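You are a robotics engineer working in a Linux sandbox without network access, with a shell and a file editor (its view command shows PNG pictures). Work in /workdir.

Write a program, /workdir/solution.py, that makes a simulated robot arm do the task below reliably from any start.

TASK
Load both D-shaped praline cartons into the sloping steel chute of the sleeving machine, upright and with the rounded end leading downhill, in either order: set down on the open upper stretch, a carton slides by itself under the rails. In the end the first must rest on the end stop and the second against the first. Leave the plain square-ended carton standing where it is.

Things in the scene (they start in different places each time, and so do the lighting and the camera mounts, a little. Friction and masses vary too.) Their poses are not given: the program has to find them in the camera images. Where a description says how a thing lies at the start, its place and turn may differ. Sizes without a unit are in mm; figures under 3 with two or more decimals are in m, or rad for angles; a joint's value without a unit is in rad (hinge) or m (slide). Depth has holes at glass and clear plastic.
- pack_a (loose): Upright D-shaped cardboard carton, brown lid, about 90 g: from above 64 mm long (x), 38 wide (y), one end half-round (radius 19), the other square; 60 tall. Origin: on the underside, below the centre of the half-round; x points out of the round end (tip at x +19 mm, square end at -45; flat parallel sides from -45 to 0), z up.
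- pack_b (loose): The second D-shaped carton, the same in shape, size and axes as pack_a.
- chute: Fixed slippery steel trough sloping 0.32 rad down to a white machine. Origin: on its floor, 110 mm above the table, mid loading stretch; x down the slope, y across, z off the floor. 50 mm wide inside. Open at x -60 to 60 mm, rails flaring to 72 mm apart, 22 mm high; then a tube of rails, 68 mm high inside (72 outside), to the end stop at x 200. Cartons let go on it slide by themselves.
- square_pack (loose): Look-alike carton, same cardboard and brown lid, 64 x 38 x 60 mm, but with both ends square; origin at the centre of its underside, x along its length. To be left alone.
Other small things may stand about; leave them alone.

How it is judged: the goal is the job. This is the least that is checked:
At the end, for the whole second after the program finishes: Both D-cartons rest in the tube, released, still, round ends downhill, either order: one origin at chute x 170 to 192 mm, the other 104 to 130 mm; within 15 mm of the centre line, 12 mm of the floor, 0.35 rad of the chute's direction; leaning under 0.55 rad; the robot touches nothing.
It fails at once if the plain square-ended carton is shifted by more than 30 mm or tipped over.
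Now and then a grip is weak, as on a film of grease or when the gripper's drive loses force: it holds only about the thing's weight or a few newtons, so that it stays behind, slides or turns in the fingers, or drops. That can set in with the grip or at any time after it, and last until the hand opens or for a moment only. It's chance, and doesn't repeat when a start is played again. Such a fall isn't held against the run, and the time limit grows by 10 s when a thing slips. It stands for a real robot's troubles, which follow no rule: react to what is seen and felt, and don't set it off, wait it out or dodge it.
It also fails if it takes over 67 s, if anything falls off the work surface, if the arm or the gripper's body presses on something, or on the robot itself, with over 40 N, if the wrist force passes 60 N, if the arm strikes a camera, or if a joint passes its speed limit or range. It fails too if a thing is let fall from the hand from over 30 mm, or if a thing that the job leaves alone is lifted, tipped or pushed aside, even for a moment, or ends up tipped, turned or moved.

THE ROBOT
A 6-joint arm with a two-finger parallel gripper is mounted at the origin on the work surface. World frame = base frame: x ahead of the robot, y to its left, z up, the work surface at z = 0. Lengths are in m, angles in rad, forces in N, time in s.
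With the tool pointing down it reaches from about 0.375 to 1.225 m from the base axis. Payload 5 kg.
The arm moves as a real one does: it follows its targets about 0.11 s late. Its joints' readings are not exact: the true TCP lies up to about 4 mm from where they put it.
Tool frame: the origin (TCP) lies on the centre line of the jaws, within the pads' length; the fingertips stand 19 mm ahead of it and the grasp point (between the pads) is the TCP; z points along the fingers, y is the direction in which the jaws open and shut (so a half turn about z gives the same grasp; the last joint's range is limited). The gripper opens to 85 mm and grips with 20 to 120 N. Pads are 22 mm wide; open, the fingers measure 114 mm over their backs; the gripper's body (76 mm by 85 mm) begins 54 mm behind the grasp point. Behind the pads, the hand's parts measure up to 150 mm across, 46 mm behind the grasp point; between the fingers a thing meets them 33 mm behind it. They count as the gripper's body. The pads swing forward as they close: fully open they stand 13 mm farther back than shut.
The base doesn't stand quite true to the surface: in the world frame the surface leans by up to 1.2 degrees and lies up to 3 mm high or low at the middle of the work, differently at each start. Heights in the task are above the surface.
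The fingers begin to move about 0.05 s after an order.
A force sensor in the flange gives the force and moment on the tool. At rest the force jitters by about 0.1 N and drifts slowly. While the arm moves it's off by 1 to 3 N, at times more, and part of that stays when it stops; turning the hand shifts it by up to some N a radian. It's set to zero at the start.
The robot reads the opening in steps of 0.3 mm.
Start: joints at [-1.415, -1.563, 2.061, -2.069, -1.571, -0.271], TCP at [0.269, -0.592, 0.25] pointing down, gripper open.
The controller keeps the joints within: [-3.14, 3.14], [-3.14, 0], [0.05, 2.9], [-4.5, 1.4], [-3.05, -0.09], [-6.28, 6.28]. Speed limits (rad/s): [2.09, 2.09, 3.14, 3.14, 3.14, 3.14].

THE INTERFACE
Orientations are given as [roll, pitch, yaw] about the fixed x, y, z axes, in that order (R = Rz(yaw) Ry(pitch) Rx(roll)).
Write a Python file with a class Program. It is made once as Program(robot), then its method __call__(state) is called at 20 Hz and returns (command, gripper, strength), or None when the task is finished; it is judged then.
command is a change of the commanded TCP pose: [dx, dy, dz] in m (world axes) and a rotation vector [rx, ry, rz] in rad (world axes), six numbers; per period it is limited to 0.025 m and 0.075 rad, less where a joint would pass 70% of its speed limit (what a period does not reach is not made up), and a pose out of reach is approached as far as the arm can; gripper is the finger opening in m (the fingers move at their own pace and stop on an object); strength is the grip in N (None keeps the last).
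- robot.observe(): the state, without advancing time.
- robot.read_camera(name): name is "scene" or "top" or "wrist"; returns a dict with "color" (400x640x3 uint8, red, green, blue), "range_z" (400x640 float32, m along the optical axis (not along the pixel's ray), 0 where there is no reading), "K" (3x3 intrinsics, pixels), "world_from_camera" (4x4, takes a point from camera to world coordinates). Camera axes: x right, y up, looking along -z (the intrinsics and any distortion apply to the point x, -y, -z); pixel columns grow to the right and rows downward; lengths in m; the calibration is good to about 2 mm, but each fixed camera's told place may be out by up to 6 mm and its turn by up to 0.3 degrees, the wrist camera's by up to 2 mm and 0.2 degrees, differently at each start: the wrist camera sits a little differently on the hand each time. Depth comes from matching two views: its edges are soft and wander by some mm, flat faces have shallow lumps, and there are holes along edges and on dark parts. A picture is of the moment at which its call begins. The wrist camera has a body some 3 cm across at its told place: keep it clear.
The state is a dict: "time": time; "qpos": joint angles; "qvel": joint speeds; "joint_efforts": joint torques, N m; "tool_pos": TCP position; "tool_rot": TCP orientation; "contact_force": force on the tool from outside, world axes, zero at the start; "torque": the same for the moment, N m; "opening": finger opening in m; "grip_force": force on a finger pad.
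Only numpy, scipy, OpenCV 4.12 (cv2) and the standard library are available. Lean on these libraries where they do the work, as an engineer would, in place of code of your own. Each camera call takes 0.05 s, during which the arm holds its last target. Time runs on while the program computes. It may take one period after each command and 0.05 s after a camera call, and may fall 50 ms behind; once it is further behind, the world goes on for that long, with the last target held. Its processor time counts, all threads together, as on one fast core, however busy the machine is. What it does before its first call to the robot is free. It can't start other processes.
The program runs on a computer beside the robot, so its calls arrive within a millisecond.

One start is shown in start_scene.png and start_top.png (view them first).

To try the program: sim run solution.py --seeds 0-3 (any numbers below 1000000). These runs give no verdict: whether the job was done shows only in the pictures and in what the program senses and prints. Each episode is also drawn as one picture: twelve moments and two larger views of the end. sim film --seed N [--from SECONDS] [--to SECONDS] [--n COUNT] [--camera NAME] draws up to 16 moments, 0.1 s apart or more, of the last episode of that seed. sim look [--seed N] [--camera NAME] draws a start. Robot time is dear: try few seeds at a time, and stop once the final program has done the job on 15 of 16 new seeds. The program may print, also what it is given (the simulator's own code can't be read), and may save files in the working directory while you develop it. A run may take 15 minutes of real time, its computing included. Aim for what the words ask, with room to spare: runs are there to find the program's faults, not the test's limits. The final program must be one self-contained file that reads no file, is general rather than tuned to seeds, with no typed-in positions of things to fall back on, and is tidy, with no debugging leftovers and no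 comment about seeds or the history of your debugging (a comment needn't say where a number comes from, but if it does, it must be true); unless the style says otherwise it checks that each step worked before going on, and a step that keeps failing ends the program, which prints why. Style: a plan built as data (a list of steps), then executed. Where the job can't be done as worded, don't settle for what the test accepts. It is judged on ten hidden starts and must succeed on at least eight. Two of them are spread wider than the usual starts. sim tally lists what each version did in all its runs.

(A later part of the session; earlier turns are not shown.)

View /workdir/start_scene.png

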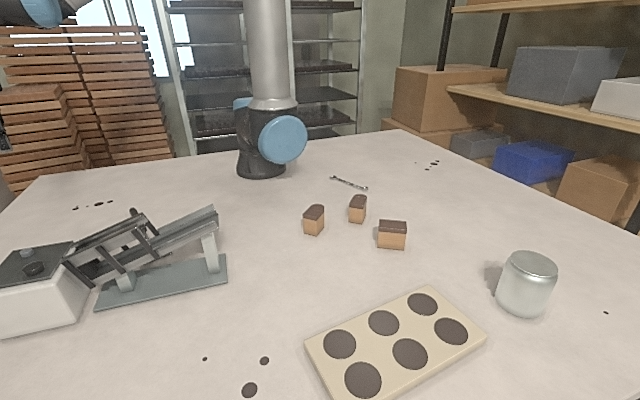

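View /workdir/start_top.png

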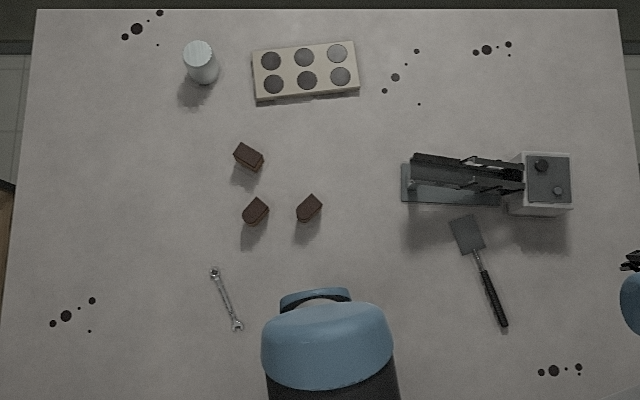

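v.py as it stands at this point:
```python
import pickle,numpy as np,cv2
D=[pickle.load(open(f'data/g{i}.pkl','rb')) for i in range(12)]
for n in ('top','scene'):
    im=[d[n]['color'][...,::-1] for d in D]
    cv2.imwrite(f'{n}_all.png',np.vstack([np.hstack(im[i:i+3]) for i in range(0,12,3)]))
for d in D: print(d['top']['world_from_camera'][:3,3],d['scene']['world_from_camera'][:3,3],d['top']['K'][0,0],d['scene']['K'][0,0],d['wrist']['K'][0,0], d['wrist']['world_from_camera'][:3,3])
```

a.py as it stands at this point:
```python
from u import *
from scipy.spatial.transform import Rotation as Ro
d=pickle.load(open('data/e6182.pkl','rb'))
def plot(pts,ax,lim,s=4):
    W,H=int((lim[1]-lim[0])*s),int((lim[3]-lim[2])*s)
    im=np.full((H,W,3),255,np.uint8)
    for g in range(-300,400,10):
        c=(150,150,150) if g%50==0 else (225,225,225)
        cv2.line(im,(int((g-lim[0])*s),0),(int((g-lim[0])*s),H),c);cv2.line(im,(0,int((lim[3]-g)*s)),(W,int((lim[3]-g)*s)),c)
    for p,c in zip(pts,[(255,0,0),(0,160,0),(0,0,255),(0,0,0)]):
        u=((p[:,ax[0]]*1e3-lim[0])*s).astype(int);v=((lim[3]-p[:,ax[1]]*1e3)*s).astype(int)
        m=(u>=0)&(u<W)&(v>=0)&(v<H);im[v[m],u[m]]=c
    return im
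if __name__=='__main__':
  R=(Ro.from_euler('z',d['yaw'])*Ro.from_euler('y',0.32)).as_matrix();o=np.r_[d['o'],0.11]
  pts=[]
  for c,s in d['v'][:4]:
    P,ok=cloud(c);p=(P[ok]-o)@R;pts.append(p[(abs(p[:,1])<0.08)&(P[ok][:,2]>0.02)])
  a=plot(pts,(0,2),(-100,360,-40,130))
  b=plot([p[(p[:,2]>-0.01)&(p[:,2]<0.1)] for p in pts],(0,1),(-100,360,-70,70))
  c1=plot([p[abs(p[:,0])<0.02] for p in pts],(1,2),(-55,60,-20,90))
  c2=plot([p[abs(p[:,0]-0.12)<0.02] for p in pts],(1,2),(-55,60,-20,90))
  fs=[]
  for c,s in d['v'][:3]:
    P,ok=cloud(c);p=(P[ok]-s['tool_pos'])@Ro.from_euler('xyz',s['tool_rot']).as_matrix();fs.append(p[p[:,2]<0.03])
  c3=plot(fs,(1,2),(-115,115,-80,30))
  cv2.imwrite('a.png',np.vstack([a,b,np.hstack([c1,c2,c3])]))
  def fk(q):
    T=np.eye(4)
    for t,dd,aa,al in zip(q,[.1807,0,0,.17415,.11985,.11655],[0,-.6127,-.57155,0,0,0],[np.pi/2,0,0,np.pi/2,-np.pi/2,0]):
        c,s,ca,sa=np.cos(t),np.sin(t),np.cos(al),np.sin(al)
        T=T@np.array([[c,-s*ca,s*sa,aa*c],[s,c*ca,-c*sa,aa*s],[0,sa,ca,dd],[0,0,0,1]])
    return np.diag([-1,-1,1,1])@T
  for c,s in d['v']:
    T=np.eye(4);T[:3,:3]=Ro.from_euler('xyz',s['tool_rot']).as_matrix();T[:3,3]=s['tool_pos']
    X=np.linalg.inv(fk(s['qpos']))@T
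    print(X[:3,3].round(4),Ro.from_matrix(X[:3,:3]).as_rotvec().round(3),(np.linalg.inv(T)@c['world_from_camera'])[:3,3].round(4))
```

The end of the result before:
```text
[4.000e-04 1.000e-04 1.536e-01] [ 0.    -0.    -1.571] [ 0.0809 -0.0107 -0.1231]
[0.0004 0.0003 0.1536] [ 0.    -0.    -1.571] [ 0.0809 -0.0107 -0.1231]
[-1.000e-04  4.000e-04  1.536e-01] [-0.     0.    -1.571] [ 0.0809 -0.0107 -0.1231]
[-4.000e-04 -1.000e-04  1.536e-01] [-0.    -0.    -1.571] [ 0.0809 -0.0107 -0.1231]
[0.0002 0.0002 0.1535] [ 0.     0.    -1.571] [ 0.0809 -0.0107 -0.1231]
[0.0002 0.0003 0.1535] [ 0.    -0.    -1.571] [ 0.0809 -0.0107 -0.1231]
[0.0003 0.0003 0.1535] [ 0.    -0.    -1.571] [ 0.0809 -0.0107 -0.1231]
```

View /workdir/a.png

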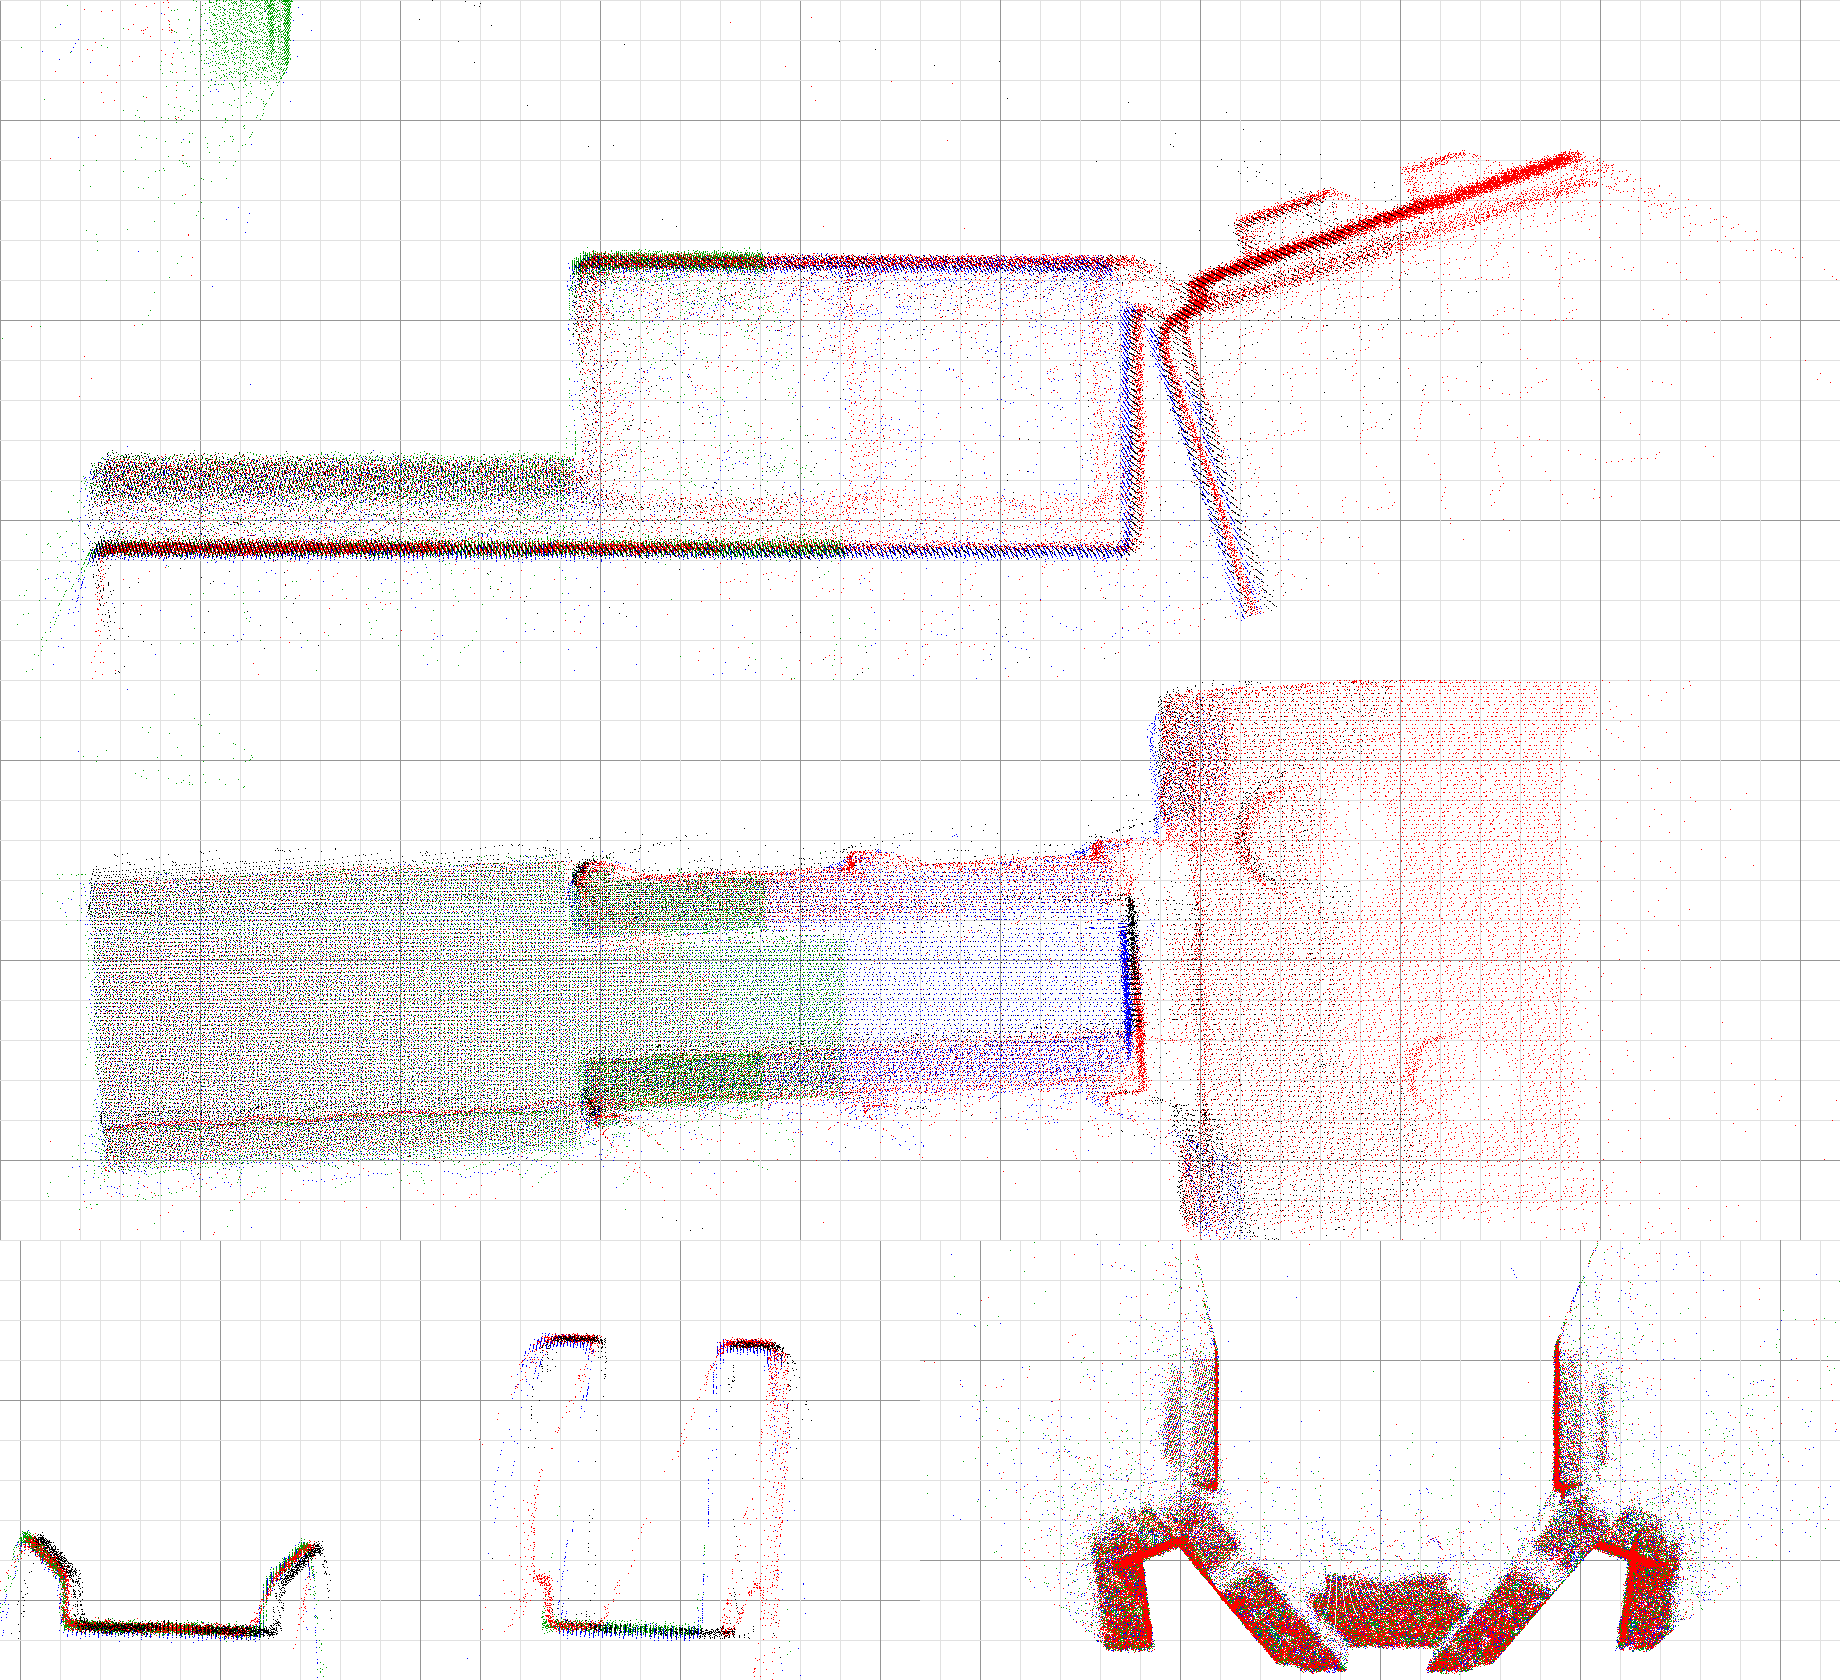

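```bash
cd /workdir; cat > solution.py <<'E'
"""Load two D-shaped cartons into the chute of the sleeving machine.

The job is the list PLAN at the end of this file; Program executes it step by step.
Poses are 4x4 matrices in the world frame. A carton's frame has the task's axes, with its
origin at the centre of the carton's bounding box.
"""
from collections import Counter, namedtuple
from itertools import product

import cv2
import numpy as np
from scipy import ndimage
from scipy.optimize import least_squares
from scipy.spatial.transform import Rotation

X, Y, Z = np.eye(3)

# Cartons
HALF = np.array([0.032, 0.019, 0.030])
LID_HUE_LIMIT = 21.0            # degrees: the lid is redder than this, bare cardboard yellower

# Chute: its faces are strips (|y|, z) to (|y|, z) that run from one x to another.
SLOPE, CHUTE_HEIGHT, END_STOP = 0.32, 0.110, 0.200
CHUTE_STRIPS = [((0.000, 0.000), (0.025, 0.000), -0.06, 0.20),
                ((0.025, 0.000), (0.025, 0.012), -0.06, 0.20),
                ((0.025, 0.012), (0.036, 0.022), -0.06, 0.06),
                ((0.016, 0.072), (0.029, 0.072), 0.06, 0.20)]
ENTRY_X, RELEASE_X, HOVER = -0.11, 0.0, 0.030

# Robot
PERIOD = 0.05
SPEED, TURN_SPEED = 0.35, 1.3
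JOINT_SPEEDS = 0.6 * np.array([2.09, 2.09, 3.14, 3.14, 3.14, 3.14])
ROOMY_JOINTS = np.array([[-3.0, -2.6, 0.4, -3.3, -2.5], [3.0, -0.3, 2.6, -0.9, -0.65]])
OPEN, GRIP_FORCE = 0.085, 40.0
TRAVEL_HEIGHT = 0.215           # of the TCP: the empty hand clears the chute
BUMP_FORCE, TOUCH_FORCE = 25.0, 3.0

# Height map of the table
CELL, MAP_CORNER, MAP_SHAPE = 0.002, np.array([0.1, -0.8]), (500, 800)
MARGINS = (0.002, 0.004, 0.006, 0.008, 0.010, 0.012)

Carton = namedtuple("Carton", "pose rounded close_up")
Grip = namedtuple("Grip", "tool opening width new_up room")
Step = namedtuple("Step", "name action args on_failure tries")


class StepFailed(Exception):
    """A step did not do what it should; the message says why."""


# ---------------------------------------------------------------- geometry

def pose(position=(0, 0, 0), rpy=(0, 0, 0)):
    result = np.eye(4)
    result[:3, :3] = Rotation.from_euler("xyz", rpy).as_matrix()
    result[:3, 3] = position
    return result


def from_axes(y, z, position=(0, 0, 0)):
    result = np.eye(4)
    result[:3] = np.column_stack([np.cross(y, z), y, z, position])
    return result


def apply(frame, points):
    return points @ frame[:3, :3].T + frame[:3, 3]


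def into(frame, points):
    return (points - frame[:3, 3]) @ frame[:3, :3]


def shifted(frame, offset):
    return pose(offset) @ frame


def heading(frame):
    return np.arctan2(frame[1, 0], frame[0, 0])


def angle_between(a, b):
    return Rotation.from_matrix(a[:3, :3].T @ b[:3, :3]).magnitude()


def wrap(angle):
    return (angle + np.pi) % (2 * np.pi) - np.pi


def up_axis(carton_pose):
    """The carton's own axis that points most nearly up."""
    row = carton_pose[2, :3]
    return np.sign(row) * (np.abs(row) == np.abs(row).max())


def box_points(low, high, spacing):
    axes = [np.linspace(a, b, int(np.ceil((b - a) / spacing)) + 1) for a, b in zip(low, high)]
    return np.stack(np.meshgrid(*axes), -1).reshape(-1, 3)


def carton_distance(points, rounded=True):
    """Signed distance to a carton's surface, for points in its frame."""
    def corner(a, b):
        return np.hypot(np.maximum(a, 0), np.maximum(b, 0)) + np.minimum(np.maximum(a, b), 0)

    excess = np.abs(points) - HALF
    outline = corner(excess[:, 0], excess[:, 1])
    if rounded:
        ahead = points[:, 0] - (HALF[0] - HALF[1])
        outline = np.where(ahead > 0, np.hypot(ahead, points[:, 1]) - HALF[1], outline)
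    return corner(outline, excess[:, 2])


def chute_distance(points):
    """Distance to the chute's surface, for points in its frame."""
    x, section = points[:, 0], np.column_stack([np.abs(points[:, 1]), points[:, 2]])
    beside_stop = np.maximum(np.abs(section - (0, 0.03)) - (0.025, 0.03), 0)
    squares = [(x - END_STOP) ** 2 + (beside_stop ** 2).sum(1)]
    for start, end, x0, x1 in CHUTE_STRIPS:
        edge, offset = np.subtract(end, start), section - start
        across = offset - np.outer(np.clip(offset @ edge / (edge @ edge), 0, 1), edge)
        squares.append((across ** 2).sum(1) + (x - np.clip(x, x0, x1)) ** 2)
    return np.sqrt(np.min(squares, axis=0))


def hand_points(opening):
    """Points that fill the fingers, their links, the body, the camera and the wrist."""
    gap, tip = opening / 2, 0.019 - 0.013 * (opening / OPEN) ** 2
    finger = box_points((-0.011, gap, tip - 0.04), (0.011, gap + 0.0145, tip), 0.005)
    boxes = [((-0.022, -gap - 0.035, -0.08), (0.022, gap + 0.035, tip - 0.046)),
             ((-0.040, -0.045, -0.16), (0.040, 0.045, -0.052)),
             ((0.040, -0.035, -0.15), (0.105, 0.020, -0.102)),
             ((-0.055, -0.055, -0.33), (0.055, 0.055, -0.155))]
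    return np.vstack([finger, finger * (1, -1, 1)] + [box_points(*box, 0.012) for box in boxes])


def joint_angles(tool):
    """The first five joint angles for a tool pose (UR10e geometry); None if out of reach."""
    d1, upper, fore, d4, d5, to_tcp = 0.1807, 0.6127, 0.57155, 0.17415, 0.11985, 0.2701
    along = tool[:3, 2]
    wrist = tool[:3, 3] - to_tcp * along
    if np.hypot(*wrist[:2]) <= d4:
        return None
    q1 = np.arctan2(wrist[1], wrist[0]) - np.arcsin(d4 / np.hypot(*wrist[:2]))
    out, side = np.array([np.cos(q1), np.sin(q1), 0]), np.array([-np.sin(q1), np.cos(q1), 0])
    lean = np.arctan2(along @ out, -along[2])
    r, z = wrist @ out - d5 * np.cos(lean), wrist[2] - d1 - d5 * np.sin(lean)
    bend = (r * r + z * z - upper ** 2 - fore ** 2) / (2 * upper * fore)
    if abs(bend) > 1:
        return None
    q3 = np.arccos(bend)
    q2 = -np.arctan2(z, r) - np.arctan2(fore * np.sin(q3), upper + fore * bend)
    return np.array([q1, q2, q3, -np.pi / 2 - lean - q2 - q3, -np.arccos(along @ side)])


def reachable(tool):
    q = joint_angles(tool)
    return q is not None and np.all((q > ROOMY_JOINTS[0]) & (q < ROOMY_JOINTS[1]))


# ---------------------------------------------------------------- perception

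def thin(points, count):
    return points[::len(points) // count + 1]


def hue(colors):
    mean = np.float32(np.median(colors, axis=0)).reshape(1, 1, 3) / 255
    return (cv2.cvtColor(mean, cv2.COLOR_RGB2HSV)[0, 0, 0] + 180) % 360 - 180


def cells_of(points):
    index = np.rint((points[:, :2] - MAP_CORNER) / CELL).astype(int)
    return tuple(np.clip(index, 0, np.subtract(MAP_SHAPE, 1)).T)


def places_of(mask):
    return np.argwhere(mask) * CELL + MAP_CORNER


def disc(radius):
    size = 2 * round(radius / CELL) + 1
    return cv2.getStructuringElement(cv2.MORPH_ELLIPSE, (size, size))


def point_cloud(picture):
    """World points and their colours, without holes and the smear along depth edges."""
    depth, k = picture["range_z"], picture["K"]
    window = np.ones((3, 3), np.uint8)
    spread = cv2.dilate(depth, window) - cv2.erode(np.where(depth > 0, depth, 99), window)
    rows, columns = np.nonzero((depth > 0) & (spread < 0.006 + 0.012 * depth))
    rays = np.column_stack([(columns - k[0, 2]) / k[0, 0], (k[1, 2] - rows) / k[1, 1],
                            -np.ones(len(rows))])
    points = apply(picture["world_from_camera"], rays * depth[rows, columns, None])
    return points, picture["color"][rows, columns]


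class View:
    """One picture of the table. Its points are kept in the table's frame, `level`."""

    def __init__(self, picture):
        points, colors = point_cloud(picture)
        self.level = self.fit_table(points)
        points = into(self.level, points)
        keep = ((points[:, 2] > -0.02) & (points[:, 2] < 0.19)
                & (np.hypot(points[:, 0], points[:, 1]) > 0.25))
        self.points, self.colors = points[keep], colors[keep]
        self.eye = into(self.level, picture["world_from_camera"][:3, 3])
        self.close_up = self.eye[2] < 0.6
        heights = np.full(MAP_SHAPE, -1, np.float32)
        np.maximum.at(heights, cells_of(self.points), np.float32(self.points[:, 2]))
        filled = cv2.morphologyEx(heights, cv2.MORPH_CLOSE, np.ones((3, 3), np.uint8))
        self.heights = np.where(heights < -0.5, filled, heights)
        self.seen = self.heights > -0.5

    @staticmethod
    def fit_table(points):
        points = thin(points[np.abs(points[:, 2]) < 0.03], 3000)
        if len(points) < 300:
            raise StepFailed("the table is not in view")
        design = np.column_stack([points[:, :2], np.ones(len(points))])
        a, b, c = least_squares(lambda p: design @ p - points[:, 2], np.zeros(3),
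                                jac=lambda p: design.copy(), loss="cauchy", f_scale=0.002).x
        return pose((0, 0, c), (np.arctan(b), -np.arctan(a), 0))

    def fit_chute(self, x, y, yaw, reach):
        """Refine a guess at the chute; returns its pose and the number of points on it."""
        def frame(p):
            return pose((p[0], p[1], p[3]), (0, SLOPE, p[2]))

        p = np.array([x, y, yaw, CHUTE_HEIGHT])
        raised = thin(self.points[self.points[:, 2] > 0.04], 6000)
        for gate in (reach, 0.006):
            near = thin(raised[chute_distance(into(frame(p), raised)) < gate], 1200)
            if len(near) < 100:
                return None, 0
            p = least_squares(lambda p: chute_distance(into(frame(p), near)), p, loss="soft_l1",
                              f_scale=0.002, x_scale=(1, 1, 10, 1), max_nfev=25).x
        return self.level @ frame(p), np.sum(chute_distance(into(frame(p), raised)) < 0.004)

    def find_chute(self):
        """Try the chute's shape both ways round on every large, tall thing."""
        tall = cv2.morphologyEx(np.uint8(self.heights > 0.075), cv2.MORPH_CLOSE, disc(0.012))
        labels, count = ndimage.label(tall)
        fits = [(None, 0)]
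        for label in range(1, count + 1):
            places = places_of(labels == label)
            if len(places) * CELL ** 2 < 0.01:
                continue
            middle = places.mean(0)
            axis = np.linalg.svd(places - middle, full_matrices=False)[2][0]
            for downhill in (axis, -axis):
                origin = middle + downhill * (((places - middle) @ downhill).min() + 0.057)
                fits.append(self.fit_chute(*origin, np.arctan2(downhill[1], downhill[0]), 0.025))
        return max(fits, key=lambda fit: fit[1])[0]

    def find_cartons(self, chute, any_way_up):
        """Fit a carton to every brown plateau of about a carton's size and height."""
        steps = (cv2.dilate(self.heights, disc(CELL)) - self.heights) > 0.012
        plateau = np.uint8((self.heights > 0.027) & (self.heights < 0.08) & ~steps)
        labels, _ = ndimage.label(cv2.morphologyEx(plateau, cv2.MORPH_OPEN, disc(0.004)))
        areas = np.bincount(labels.ravel()) * CELL ** 2
        cartons = []
        for label in np.nonzero((areas > 0.0011) & (areas < 0.0048))[0]:
            patch = labels == label
            middle = np.append(places_of(patch).mean(0), 0.05)
            x, y, _ = into(chute, apply(self.level, middle))
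            if abs(y) > 0.03 or not 0 < x < 0.3:
                cartons.append(self.fit_carton(patch, any_way_up))
        return [carton for carton in cartons if carton is not None]

    def fit_carton(self, patch, any_way_up):
        """The shape and pose that best cover the patch and keep out of the space around it."""
        middle, size, angle = cv2.minAreaRect(np.float32(places_of(patch) * 1000))
        middle, top = np.array(middle) / 1000, np.percentile(self.heights[patch], 75)
        around = np.all(np.abs(self.points[:, :2] - middle) < 0.09, axis=1)
        points, colors = self.points[around], self.colors[around]
        own = (cv2.dilate(np.uint8(patch), disc(0.004))[cells_of(points)] > 0)
        own &= (points[:, 2] > 0.015) & (points[:, 2] < top + 0.01)
        red, _, blue = np.median(colors[own], axis=0)
        if red < 1.08 * blue:
            return None
        low = points[points[:, 2] < top - 0.014]
        empty = self.eye + (low - self.eye) * ((top - 0.003 - self.eye[2])
                                               / (low[:, 2:] - self.eye[2]))
        empty = empty[cv2.dilate(np.uint8(patch), disc(0.014))[cells_of(empty)] > 0]
        empty[:, 2] = top - 0.014
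        solid, empty = thin(points[own], 700), thin(empty, 700)

        def fit(rounded, up, yaw):
            stance = stance_for(up)

            def frame(p):
                return pose(p[:3], (0, 0, p[3])) @ stance

            def misfit(p):
                guess = frame(p)
                intrusion = carton_distance(into(guess, empty), rounded) - 0.002
                return np.append(carton_distance(into(guess, solid), rounded),
                                 np.minimum(intrusion, 0))

            result = least_squares(misfit, [*middle, top - HALF @ np.abs(up), yaw], max_nfev=12,
                                   loss="soft_l1", f_scale=0.003, x_scale=(1, 1, 1, 30))
            return result.cost, rounded, frame(result.x), np.mean(np.abs(result.fun[:len(solid)]))

        yaw = np.radians(angle) + (np.pi / 2 if size[0] < size[1] else 0)
        guesses = [(False, Z, yaw), (True, Z, yaw), (True, Z, yaw + np.pi)]
        if any_way_up:
            guesses += [(True, Y, yaw + k * np.pi / 2) for k in range(4)]
            guesses += [(True, X, yaw + np.pi / 2)]
        guesses = [g for g in guesses if -0.008 < top - 2 * HALF @ g[1] < 0.02]
        if not guesses:
            return None
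        _, rounded, frame, error = min((fit(*g) for g in guesses), key=lambda f: f[0])
        if error > 0.004:
            return None
        if any_way_up and rounded and self.close_up:
            frame = lid_corrected(frame, points[own], colors[own])
        return Carton(self.level @ frame, rounded, self.close_up)


def stance_for(up):
    """A rotation that brings a carton's axis `up` to the vertical."""
    result = np.eye(4)
    result[:3, :3] = Rotation.align_vectors([Z], [up])[0].as_matrix()
    return result


def lid_corrected(frame, points, colors):
    """The shape is the same with lid and underside swapped: tell them apart by colour."""
    height = into(frame, points)[:, 2]
    upper, lower = colors[height > HALF[2] - 0.008], colors[height < 0.008 - HALF[2]]
    if up_axis(frame)[2]:
        swapped = hue(upper) > LID_HUE_LIMIT
    else:
        swapped = len(upper) and len(lower) and hue(upper) > hue(lower)
    return frame @ pose(rpy=(np.pi, 0, 0)) if swapped else frame


class Obstacles:
    """The height map, grown by several margins, to tell how much room a body has."""

    def __init__(self, heights, level):
        self.level = level
        self.grown = [cv2.dilate(heights, disc(margin)) for margin in MARGINS]

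    def room(self, frame, body):
        points = into(self.level, apply(frame, body))
        cells = cells_of(points)
        free = [np.all(points[:, 2] > grown[cells] + 0.003) for grown in self.grown]
        return max((margin for margin, ok in zip(MARGINS, free) if ok), default=0.0)


# ---------------------------------------------------------------- grips

def ways_to_handle(up):
    """(jaw axis, axis to bring up) for a carton with axis `up` upward, the most useful first.

    None in place of the second axis stands for loading it into the chute.
    """
    if up[2] > 0:
        return [(Y, None), (X, up)]
    if up[2] < 0:
        return [(Y, X), (Y, up), (X, up)]
    if up[1]:
        return [(X, Z), (Z, up), (X, up)]
    return [(Y, Z), (Y, up), (Z, up)]


def grip_frames(up, jaw, new_up):
    """Tool poses in the carton's frame, each with a small cost for being less handy."""
    if new_up is None:
        options = [(up, (x, 0, 0.014), abs(x + 0.002) / 8) for x in (-0.002, 0.005, -0.012)]
    elif new_up @ up > 0.5:
        options = [(up, up * max(HALF @ np.abs(up) - 0.022, 0.004), 0)]
    else:
        options = []
        for tilt in (0.785, 0.6, 0.95):
            back = up * np.cos(tilt) + new_up * np.sin(tilt)
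            options.append((back, back * max(HALF @ np.abs(back) - 0.027, 0.009),
                            abs(tilt - 0.785) / 50))
    return [(from_axes(side * jaw, -back, tcp), cost)
            for (back, tcp, cost), side in product(options, (1, -1))]


def choose_grip(carton, obstacles, chute):
    """The most useful grip for which the hand has room, or None."""
    up = up_axis(carton.pose)
    for jaw, new_up in ways_to_handle(up):
        width, scored = 2 * HALF @ jaw, []
        for play in (0.012, 0.008, 0.006, 0.004):
            opening = min(width + 2 * play, OPEN)
            hand = hand_points(opening)
            for local, cost in grip_frames(up, jaw, new_up):
                tool = carton.pose @ local
                room = min(obstacles.room(tool, hand), play) if reachable(tool) else 0
                if room >= 0.004:
                    turn = abs(wrap(heading(tool) - heading(chute))) if new_up is not None else \
                        abs(wrap(heading(tool) - heading(chute)))
                    scored.append((room - cost - 0.0002 * turn,
                                   Grip(tool, opening, width, new_up, room)))
        if scored:
            return max(scored, key=lambda entry: entry[0])[1]
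    return None


# ---------------------------------------------------------------- the program

class Program:
    """Runs PLAN. Steps and motions are generators that yield one command per period."""

    def __init__(self, robot):
        self.robot = robot
        self.state = robot.observe()
        self.target = np.append(self.state["tool_pos"], self.state["tool_rot"])
        self.home = self.tool()
        self.opening = OPEN
        self.camera_offset = np.zeros(3)    # wrist camera's error, in the tool frame
        self.level = np.eye(4)
        self.heights = np.zeros(MAP_SHAPE, np.float32)
        self.chute = None
        self.cartons = []                   # those on the table
        self.carton = self.grip = None      # the one being handled, and how
        self.held = None                    # its pose in the tool frame while it is held
        self.lost_at = None                 # where a carton last left the hand unplanned
        self.commands = self.execute(PLAN)

    def __call__(self, state):
        self.state = state
        change = next(self.commands, None)
        return None if change is None else (change, self.opening, GRIP_FORCE)

    def execute(self, plan):
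        names, failures, index = [step.name for step in plan], Counter(), 0
        while index < len(plan):
            step = plan[index]
            try:
                yield from step.action(self, *step.args)
                index += 1
            except StepFailed as reason:
                print(f"{self.state['time']:.1f} s: '{step.name}' failed: {reason}")
                failures[step.name] += 1
                try:
                    yield from self.free_hand()
                except StepFailed as second_reason:
                    print(f"Stopping: the hand could not be freed: {second_reason}")
                    return
                if failures[step.name] >= step.tries:
                    print(f"Stopping: '{step.name}' failed {step.tries} times: {reason}")
                    return
                index = names.index(step.on_failure)
        print(f"{self.state['time']:.1f} s: both cartons are seen in place in the tube")

    # ------------------------------------------------------------ motion

    def tool(self):
        return pose(self.state["tool_pos"], self.state["tool_rot"])

    def commanded(self):
        return pose(self.target[:3], self.target[3:])

    def at_height(self, frame, height):
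        """The pose moved straight up or down to a height above the table."""
        return shifted(frame, Z * (height - into(self.level, frame[:3, 3])[2]))

    def command(self, target):
        """One period, toward a target [x, y, z, roll, pitch, yaw]."""
        old, new = Rotation.from_euler("xyz", [self.target[3:], target[3:]])
        change = np.append(target[:3] - self.target[:3], (new * old.inv()).as_rotvec())
        self.target = target
        yield change
        if self.held is not None and self.state["opening"] < self.grip.width - 0.008:
            self.lose_carton()
            raise StepFailed("the carton slipped out of the fingers")

    def wait(self, periods):
        for _ in range(periods):
            yield from self.command(self.target)

    def adopt_measured_pose(self):
        """Take the pose at which the arm has come to rest as the commanded one."""
        angles = self.target[3:] + wrap(self.state["tool_rot"] - self.target[3:])
        self.target = np.append(self.state["tool_pos"], angles)

    def trajectory(self, waypoints, speed):
        """Targets for each period along the waypoints, corners and ends smoothed."""
        path, last = [self.target], self.target
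        for frame in waypoints:
            angles = Rotation.from_matrix(frame[:3, :3]).as_euler("xyz")
            goal = np.append(frame[:3, 3], last[3:] + wrap(angles - last[3:]))
            if abs(goal[5]) > 4.2 and abs(goal[5] - last[5]) > 0.5:
                goal[5] = wrap(goal[5])     # the long way round spares the last joint's range
            joints = [joint_angles(pose(p[:3], p[3:])) for p in np.linspace(last, goal, 7)]
            if any(q is None for q in joints):
                raise StepFailed("the path leaves the arm's reach")
            joints = np.array(joints)
            joints = np.column_stack([joints, joints[:, 0] - np.linspace(last[5], goal[5], 7)])
            seconds = max(np.linalg.norm(goal[:3] - last[:3]) / speed,
                          np.linalg.norm(goal[3:] - last[3:]) / TURN_SPEED,
                          6 * np.max(np.abs(np.diff(joints, axis=0)) / JOINT_SPEEDS))
            path.extend(np.linspace(last, goal, int(np.ceil(seconds / PERIOD)) + 1)[1:])
            last = goal
        path = np.pad(path, ((3, 3), (0, 0)), mode="edge")
        for window in (5, 3):
            path = ndimage.uniform_filter1d(path, window, axis=0, mode="nearest")
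        return path[1:]

    def move(self, *waypoints, speed=SPEED, limit=BUMP_FORCE):
        """Follow the waypoints and settle at the last; back off on meeting a force."""
        path, unloaded = self.trajectory(waypoints, speed), self.state["contact_force"]
        for k, target in enumerate(path):
            yield from self.command(target)
            if np.linalg.norm(self.state["contact_force"] - unloaded) > limit:
                for earlier in path[max(k - 6, 0):k][::-1]:
                    yield from self.command(earlier)
                raise StepFailed("the hand bumped into something")
        for _ in range(15):
            error = np.linalg.norm(self.state["tool_pos"] - self.target[:3])
            if error < 0.0007 and angle_between(self.tool(), self.commanded()) < 0.004:
                return
            yield from self.wait(1)
        self.adopt_measured_pose()
        if error > 0.003:
            raise StepFailed("the arm did not reach its target")

    def travel(self, goal):
        """Go up, across and down."""
        here = self.commanded()
        height = max(TRAVEL_HEIGHT, into(self.level, goal[:3, 3])[2])
        low = into(self.level, here[:3, 3])[2] < TRAVEL_HEIGHT - 0.01
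        rise = [self.at_height(here, TRAVEL_HEIGHT)] if low else []
        yield from self.move(*rise, self.at_height(goal, height), goal)

    def touch_down(self, direction, distance):
        """Creep on until the carton meets its support; returns whether that was felt."""
        start, unloaded = self.target, self.state["contact_force"]
        for advance in np.arange(0.0006, distance, 0.0006):
            yield from self.command(start + np.append(direction * advance, np.zeros(3)))
            if (unloaded - self.state["contact_force"]) @ direction > TOUCH_FORCE:
                yield from self.command(self.target - np.append(direction * 0.001, np.zeros(3)))
                return True
        return False

    def set_fingers(self, opening):
        """Order an opening and wait until the fingers stand still."""
        self.opening, readings = opening, []
        while len(readings) < 4 or (np.ptp(readings[-3:]) > 0.0005 and len(readings) < 30):
            yield from self.wait(1)
            readings.append(self.state["opening"])

    def release(self):
        self.held = None
        yield from self.set_fingers(self.grip.opening)
        if self.state["opening"] < self.grip.width + 0.004:
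            raise StepFailed("the fingers did not open")

    # ------------------------------------------------------------ looking

    def wrist_picture(self):
        picture = self.robot.read_camera("wrist")
        correction = -self.tool()[:3, :3] @ self.camera_offset
        return dict(picture, world_from_camera=shifted(picture["world_from_camera"], correction))

    def calibrate_wrist_camera(self):
        """The open pads lie evenly about the TCP, which shows the camera's sideways error."""
        x, y, z = into(self.tool(), point_cloud(self.robot.read_camera("wrist"))[0]).T
        on_pads = (np.abs(x) < 0.006) & (z > -0.024) & (z < -0.002)
        faces = [y[on_pads & (np.abs(y - side * OPEN / 2) < 0.005)] for side in (1, -1)]
        if min(map(len, faces)) > 30:
            self.camera_offset = Y * np.mean([np.median(face) for face in faces])

    def take_in(self, view, focus=None):
        """Bring the height map and the list of cartons up to date with a view."""
        if focus is not None:
            near = np.ones(MAP_SHAPE, np.uint8)
            near[cells_of(into(view.level, focus[None]))] = 0
            self.heights[cv2.distanceTransform(near, cv2.DIST_L2, 5) * CELL < 0.08] = 0
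        noise = 0.004 if view.close_up else 0.012
        self.heights[view.seen] = np.where(view.heights > noise, view.heights, 0)[view.seen]
        self.level = view.level
        found = view.find_cartons(self.chute, any_way_up=self.lost_at is not None)
        if focus is not None:
            self.forget(focus)
        for carton in found:
            position = carton.pose[:3, 3]
            if focus is not None and np.linalg.norm(position - focus) < 0.035:
                self.forget(position)
                self.cartons.append(carton)
            elif all(np.linalg.norm(c.pose[:3, 3] - position) > 0.035 for c in self.cartons):
                self.cartons.append(carton._replace(close_up=False))

    def forget(self, position):
        self.cartons = [c for c in self.cartons
                        if np.linalg.norm(c.pose[:3, 3] - position) > 0.035]

    def look_down_on(self, position, yaw, height=TRAVEL_HEIGHT):
        """Take a wrist view with the position in the middle of the picture's free part."""
        self.opening = OPEN
        above = pose(position, (np.pi, 0, yaw)) @ pose((-0.055, 0.010, 0))
        yield from self.travel(self.at_height(above, height))
        return View(self.wrist_picture())

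    def look_at_chute(self):
        middle = apply(self.chute, np.array([0.10, 0, 0]))
        return (yield from self.look_down_on(middle, heading(self.chute), 0.26))

    def measure_held(self):
        """Update the carton's pose in the hand; returns how far it has slid and turned."""
        points, colors = point_cloud(self.wrist_picture())
        points = into(self.tool(), points)
        x, y, z = points.T
        between = ((np.abs(y) < self.grip.width / 2 - 0.004) & (np.abs(x) < 0.06) & (z > -0.034)
                   & (z < 0.07) & (colors[:, 0] > 1.08 * colors[:, 2]))
        points = thin(points[between], 500)
        if len(points) < 100:
            raise StepFailed("the carton is not seen in the hand")

        def frame(p):
            return pose((p[0], 0, p[1]), (0, p[2], 0)) @ self.held

        def misfit(p):
            return np.append(carton_distance(into(frame(p), points)), p * (0.1, 0.1, 0.002))

        best = min((least_squares(misfit, (0, 0, turn), loss="soft_l1", f_scale=0.002,
                                  x_scale=(1, 1, 30), max_nfev=15) for turn in (0, -0.5, 0.5)),
                   key=lambda result: result.cost + 1e-4 * abs(result.x[2]))
        self.held = frame(best.x)
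        planned = np.linalg.inv(self.grip.tool) @ self.carton.pose
        return np.linalg.norm(self.held[:3, 3] - planned[:3, 3]), angle_between(self.held, planned)

    # ------------------------------------------------------------ handling

    def heights_without(self, carton):
        """The height map with one carton taken out."""
        heights, raised = self.heights.copy(), self.heights > 0
        tops = apply(self.level, np.column_stack([places_of(raised), heights[raised]]))
        reach = 0.005 if carton.close_up else 0.012
        own = carton_distance(into(carton.pose, tops)) < reach
        heights[raised] = np.where(own, 0, heights[raised])
        return heights

    def grip_for(self, carton):
        return choose_grip(carton, Obstacles(self.heights_without(carton), self.level), self.chute)

    def lose_carton(self):
        self.held, self.lost_at = None, self.state["tool_pos"]

    def choose_carton(self):
        """The D-carton that is easiest to take, searching for one if none is known."""
        def wanted():
            return ([c for c in self.cartons if c.rounded]
                    or [c for c in self.cartons if not c.close_up and len(self.cartons) > 1])

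        def ease(carton):
            grip = self.grip_for(carton)
            room = grip.room if grip is not None and grip.new_up is None else 0
            return room, -np.linalg.norm(carton.pose[:3, 3] - self.chute[:3, 3])

        if not wanted() and self.lost_at is not None:
            self.take_in((yield from self.look_down_on(self.lost_at, heading(self.chute), 0.33)))
        if not wanted():
            yield from self.travel(self.home)
            self.cartons = []
            self.take_in(View(self.robot.read_camera("top")))
        if not wanted():
            raise StepFailed("no D-shaped carton is to be seen on the table")
        return max(wanted(), key=ease) if len(wanted()) > 1 else wanted()[0]

    def inspect(self, carton):
        """Measure a carton from close above and settle how to grip it."""
        position, yaw = carton.pose[:3, 3], heading(self.chute)
        if up_axis(carton.pose)[2]:
            yaw += wrap(2 * (heading(carton.pose) - yaw)) / 2
        self.take_in((yield from self.look_down_on(position, yaw)), focus=position)
        found = [c for c in self.cartons if np.linalg.norm(c.pose[:3, 3] - position) < 0.035]
        if not found:
            raise StepFailed("the carton is not where it was seen")
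        if not found[0].rounded:
            raise StepFailed("from close up this carton is the square-ended one")
        self.carton, self.grip = found[0], self.grip_for(found[0])
        if self.grip is None:
            raise StepFailed("there is no room for the fingers at the carton")

    def take(self):
        """Grip the inspected carton and check that it comes off the table with the hand."""
        tool = self.grip.tool
        self.opening = self.grip.opening
        yield from self.move(self.at_height(tool, TRAVEL_HEIGHT), shifted(tool, Z * 0.06))
        yield from self.move(tool, speed=0.12, limit=10.0)
        yield from self.set_fingers(0.0)
        if abs(self.state["opening"] - self.grip.width) > 0.005:
            raise StepFailed(f"the fingers closed to {self.state['opening'] * 1000:.0f} mm")
        self.held = np.linalg.inv(tool) @ self.carton.pose
        yield from self.move(shifted(tool, Z * 0.015))
        slid, turned = self.measure_held()
        if slid > 0.007 or turned > 0.15:
            yield from self.move(shifted(tool, Z * 0.001), speed=0.05)
            yield from self.release()
            raise StepFailed("the carton did not rise properly with the hand")
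        self.heights = self.heights_without(self.carton)
        self.forget(self.carton.pose[:3, 3])

    def free_distance(self):
        """For each cell of the map, how far it is to the nearest thing on the table."""
        things = cv2.morphologyEx(np.uint8(self.heights > 0), cv2.MORPH_OPEN, np.ones((2, 2)))
        return cv2.distanceTransform(1 - things, cv2.DIST_L2, 5) * CELL

    def put_on_table(self, up):
        """Set the held carton down on a free spot nearby, with its axis `up` upward."""
        here, obstacles = self.commanded(), Obstacles(self.heights, self.level)
        spots = box_points((0.3, -0.5, 0), (0.85, 0.5, 0), 0.02)
        spots = spots[np.abs(np.hypot(spots[:, 0], spots[:, 1]) - 0.66) < 0.14]
        merit = (np.minimum(self.free_distance()[cells_of(spots)], 0.12)
                 - 0.15 * np.linalg.norm(spots[:, :2] - here[:2, 3], axis=1))
        hand, half_height = hand_points(self.grip.opening), HALF @ np.abs(up)
        for spot in spots[np.argsort(-merit)[:30]]:
            rests = [self.level @ pose(spot + Z * half_height, (0, 0, yaw)) @ stance_for(up)
                     for yaw in np.arange(16) * np.pi / 8]
            tools = [rest @ np.linalg.inv(self.held) for rest in rests]
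            tools = [t for t in tools if reachable(t) and obstacles.room(t, hand) >= MARGINS[-1]]
            if tools:
                break
        else:
            raise StepFailed("there is no free spot to set the carton down")
        tool = min(tools, key=lambda t: angle_between(t, here))
        rest = tool @ self.held
        yield from self.carry_to(shifted(tool, Z * 0.03))
        self.measure_held()
        corners = box_points(-HALF, HALF, 0.004)
        corners = corners[carton_distance(corners) < 0.0005]
        gap = into(self.level, apply(self.commanded() @ self.held, corners))[:, 2].min()
        yield from self.move(shifted(self.commanded(), Z * (0.004 - gap)), speed=0.1)
        yield from self.touch_down(-Z, 0.010)
        yield from self.release()
        self.cartons.append(Carton(rest, True, False))
        return self.cartons[-1]

    def carry_to(self, goal, *onward):
        """Carry the carton just above what stands on the way, and around things if it can."""
        here, free = self.commanded(), self.free_distance()
        start, end = here[:3, 3], goal[:3, 3]
        sideways = np.cross(Z, end - start)
        sideways /= max(np.linalg.norm(sideways), 0.1)

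        def ground(via):
            return into(self.level, np.vstack([np.linspace(start, via, 20),
                                               np.linspace(via, end, 20)]))

        def cost(via):
            track = ground(via)
            lengths = np.linalg.norm(np.diff(track[:, :2], axis=0), axis=1)
            crowding = np.maximum(1 - free[cells_of(track[1:])] / 0.07, 0)
            return lengths @ (1 + 6 * crowding) + (np.hypot(via[0], via[1]) < 0.42)

        via = min(((start + end) / 2 + sideways * k for k in np.linspace(-0.15, 0.15, 11)), key=cost)
        under = cv2.dilate(self.heights, np.ones((61, 61), np.uint8))[cells_of(ground(via))]
        first_height = max(under[:20].max(), 0.06) + 0.075
        middle_height = max(under.max(), 0.06) + 0.075
        middle = np.eye(4)
        middle[:3, :3] = Rotation.from_matrix([here[:3, :3], goal[:3, :3]]).mean().as_matrix()
        middle[:3, 3] = via
        end_height = max(under[20:].max() + 0.075, into(self.level, end)[2])
        yield from self.move(self.at_height(here, first_height),
                             self.at_height(middle, middle_height),
                             self.at_height(goal, end_height), goal, *onward)

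    def free_hand(self):
        """After a failure: set down what is still held, let go and rise."""
        if self.held is not None:
            try:
                yield from self.put_on_table(up_axis(self.tool() @ self.held))
            except StepFailed as reason:
                if self.held is not None:
                    raise
                print(f"{self.state['time']:.1f} s: {reason}")
            self.lost_at = self.state["tool_pos"]
        if self.opening == 0:
            yield from self.set_fingers(self.grip.opening)
        height = into(self.level, self.target[:3])[2]
        yield from self.move(self.at_height(self.commanded(), max(height, TRAVEL_HEIGHT)))

    def tool_over_chute(self, x, gap):
        """The tool pose that holds the carton in line with the chute, `gap` off its floor."""
        return self.chute @ pose((x, 0, HALF[2] + gap)) @ np.linalg.inv(self.held)

    # ------------------------------------------------------------ steps

    def survey(self):
        yield from self.wait(1)
        self.calibrate_wrist_camera()
        view = View(self.robot.read_camera("top"))
        self.chute = view.find_chute()
        if self.chute is None:
            raise StepFailed("the chute is not to be seen")
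        self.take_in(view)
        if len(self.cartons) < 2:
            raise StepFailed("fewer than two cartons are to be seen")

    def measure_chute(self):
        view = yield from self.look_at_chute()
        x, y, _ = into(view.level, self.chute[:3, 3])
        chute, support = view.fit_chute(x, y, heading(self.chute), 0.02)
        if support < 1000 or abs(into(view.level, chute[:3, 3])[2] - CHUTE_HEIGHT) > 0.006:
            raise StepFailed("the close view does not match the chute's shape")
        self.chute = chute
        self.take_in(view)

    def prepare(self):
        """Pick out a carton; stand it up or move it into the clear if it can't be loaded as is."""
        carton = yield from self.choose_carton()
        for _ in range(4):
            yield from self.inspect(carton)
            if self.grip.new_up is None:
                return
            yield from self.take()
            carton = yield from self.put_on_table(self.grip.new_up)
        raise StepFailed("the carton will not stand upright and clear")

    def carry(self):
        yield from self.carry_to(self.tool_over_chute(ENTRY_X, HOVER),
                                 self.tool_over_chute(RELEASE_X, HOVER))
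        slid, turned = self.measure_held()
        if turned > 0.6:
            raise StepFailed("the carton has turned too far in the fingers")

    def set_down(self):
        yield from self.move(self.tool_over_chute(RELEASE_X, 0.004), speed=0.1, limit=12.0)
        yield from self.touch_down(-self.chute[:3, 2], 0.010)
        yield from self.release()
        yield from self.move(shifted(self.commanded(), self.chute[:3, 2] * 0.05))

    def confirm(self, count):
        """Through the slot in the tube the lids must form one row up from the end stop."""
        view = yield from self.look_at_chute()
        x, y, z = into(self.chute, apply(view.level, view.points)).T
        inside = (np.abs(y) < 0.011) & (x > -0.06) & (x < END_STOP - 0.006)
        lids = x[inside & (np.abs(z - 2 * HALF[2]) < 0.006)]
        row = END_STOP - np.percentile(lids, 1) if len(lids) > 50 else 0.0
        self.take_in(view)
        if abs(row - count * 2 * HALF[0]) > 0.010:
            raise StepFailed(f"the row of lids is {row * 1000:.0f} mm long, not {count} cartons")


def loading_steps(n):
    """After a mishap on the way the chute is checked first: the carton may have slid in."""
    return [Step(f"prepare {n}", Program.prepare, (), f"prepare {n}", 5),
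            Step(f"take {n}", Program.take, (), f"prepare {n}", 4),
            Step(f"carry {n}", Program.carry, (), f"confirm {n}", 4),
            Step(f"set down {n}", Program.set_down, (), f"confirm {n}", 3),
            Step(f"confirm {n}", Program.confirm, (n,), f"prepare {n}", 4)]


PLAN = [Step("survey", Program.survey, (), "survey", 3),
        Step("measure chute", Program.measure_chute, (), "measure chute", 3),
        *loading_steps(1),
        *loading_steps(2)]
E
cat > t.py <<'E'
from solution import *
import pickle,time
np.set_printoptions(precision=3,suppress=True,linewidth=160)
for i in range(12):
    d=pickle.load(open(f'data/g{i}.pkl','rb'))
    t=time.time();v=View(d['top']);t1=time.time();ch=v.find_chute();t2=time.time();cs=v.find_cartons(ch,False);t3=time.time()
    ps=np.array([c.pose[:2,3] for c in cs]);D=np.linalg.norm(ps[:,None]-ps,axis=2)+np.eye(len(ps))
    print(i,into(v.level,ch[:3,3]),round(heading(ch),2),[(c.pose[:2,3],round(float(heading(c.pose)),2),c.rounded) for c in cs],D.min().round(3),np.diff([t,t1,t2,t3]))
d=pickle.load(open('data/e6182.pkl','rb'));ch=View(d['top']).find_chute();print(ch[:3,3],heading(ch))
for k,(c,s) in enumerate(d['v']):
    v=View(c)
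    print(joint_angles(pose(s['tool_pos'],s['tool_rot']))-s['qpos'][:5])
    if k<4:
        f,n=v.fit_chute(*ch[:2,3],heading(ch),0.02);print(f[:3,3],into(v.level,f[:3,3])[2],heading(f),n)
    print([(c.pose[:3,3],round(float(heading(c.pose)),2),c.rounded,up_axis(c.pose)) for c in v.find_cartons(ch,True)])
E
OMP_NUM_THREADS=1 python3 t.py
```

```text
0 [ 0.607 -0.111  0.106] -1.48 [(array([0.372, 0.329]), -2.88, True), (array([0.427, 0.069]), 2.47, True), (array([0.532, 0.207]), 1.66, True)] 0.174 [0.059 0.09  0.087]
1 [ 0.577 -0.207  0.106] -1.51 [(array([0.426, 0.338]), 0.16, True), (array([0.437, 0.076]), -1.58, True), (array([0.552, 0.326]), -1.74, True)] 0.127 [0.046 0.081 0.083]
2 [ 0.637 -0.178  0.106] -1.41 [(array([0.462, 0.256]), 2.89, True), (array([0.478, 0.1  ]), 2.11, True), (array([0.579, 0.207]), -0.51, True)] 0.127 [0.043 0.08  0.075]
3 [ 0.661 -0.214  0.108] -1.32 [(array([0.425, 0.247]), 2.99, True), (array([0.441, 0.067]), 2.11, True), (array([0.599, 0.306]), 0.83, True)] 0.181 [0.036 0.079 0.081]
4 [ 0.643 -0.147  0.106] -1.67 [(array([0.431, 0.312]), -0.61, True), (array([0.485, 0.22 ]), 1.59, True), (array([0.51 , 0.023]), -2.33, True)] 0.106 [0.037 0.089 0.08 ]
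5 [ 0.674 -0.191  0.107] -1.41 [(array([0.356, 0.28 ]), 2.88, True), (array([0.505, 0.129]), 0.52, True), (array([0.558, 0.231]), -0.26, True)] 0.114 [0.037 0.088 0.08 ]
6 [ 0.677 -0.039  0.106] -1.71 [(array([ 0.459, -0.014]), -0.8, True), (array([0.468, 0.399]), 2.23, True), (array([0.613, 0.22 ]), 0.83, False)] 0.23 [0.036 0.085 0.072]
7 [ 0.475 -0.178  0.107] -1.66 [(array([0.367, 0.282]), 2.86, True), (array([0.46 , 0.106]), -1.99, True), (array([0.569, 0.141]), 2.42, True)] 0.115 [0.037 0.091 0.082]
8 [ 0.537 -0.089  0.106] -1.42 [(array([0.395, 0.272]), -1.19, True), (array([0.48 , 0.168]), 3.08, True), (array([0.489, 0.067]), -0.06, True)] 0.101 [0.041 0.077 0.087]
9 [ 0.61  -0.066  0.107] -1.4 [(array([0.376, 0.324]), -0.75, True), (array([0.54 , 0.234]), 0.66, True), (array([0.612, 0.201]), 0.97, True)] 0.08 [0.041 0.094 0.079]
10 [ 0.554 -0.13   0.106] -1.79 [(array([0.376, 0.265]), -0.19, True), (array([0.431, 0.059]), -1.86, True), (array([0.516, 0.319]), -2.93, True)] 0.15 [0.039 0.095 0.09 ]
11 [ 0.618 -0.232  0.107] -1.33 [(array([0.436, 0.281]), -0.87, True), (array([0.485, 0.141]), 2.34, True), (array([ 0.548, -0.002]), -0.62, True)] 0.148 [0.043 0.081 0.081]
[ 0.613 -0.066  0.104] -1.4087575042555582
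[-0.    -0.001  0.001  0.     0.   ]
[ 0.601 -0.05   0.108] 0.11010984856433434 -1.4094286162129865 4384
[]
[ 0.    -0.001  0.001  0.     0.   ]
[ 0.601 -0.05   0.109] 0.11012848626716763 -1.4115956049393292 5342
[(array([0.367, 0.327, 0.033]), -0.74, True, array([-0.,  0., -1.])), (array([0.531, 0.235, 0.03 ]), 0.67, True, array([-0., -0., -1.])), (array([0.603, 0.205, 0.028]), 0.96, False, array([-0.,  0.,  1.]))]
[-0.    -0.001  0.001  0.     0.   ]
[ 0.604 -0.062  0.105] 0.10710933673127189 -1.3993151198915346 2165
[(array([0.369, 0.325, 0.032]), -0.83, True, array([-0.,  0., -1.])), (array([0.533, 0.234, 0.029]), 0.68, True, array([-0., -0., -1.])), (array([0.605, 0.203, 0.028]), 0.98, False, array([-0.,  0.,  1.]))]
[-0.    -0.001  0.001  0.    -0.   ]
[ 0.605 -0.052  0.108] 0.10980406570124733 -1.4119655971919574 3666
[]
[-0.    -0.001  0.     0.     0.   ]
[(array([0.53 , 0.231, 0.028]), 0.66, True, array([-0., -0., -1.])), (array([0.603, 0.201, 0.026]), 0.96, False, array([-0.,  0.,  1.]))]
[-0.    -0.001  0.     0.    -0.   ]
[(array([0.53 , 0.23 , 0.027]), 0.63, True, array([-0., -0., -1.])), (array([0.602, 0.2  , 0.026]), 0.96, False, array([-0.,  0.,  1.]))]
[-0.    -0.001  0.     0.    -0.   ]
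[(array([0.366, 0.322, 0.029]), -0.73, True, array([-0.,  0., -1.]))]
```

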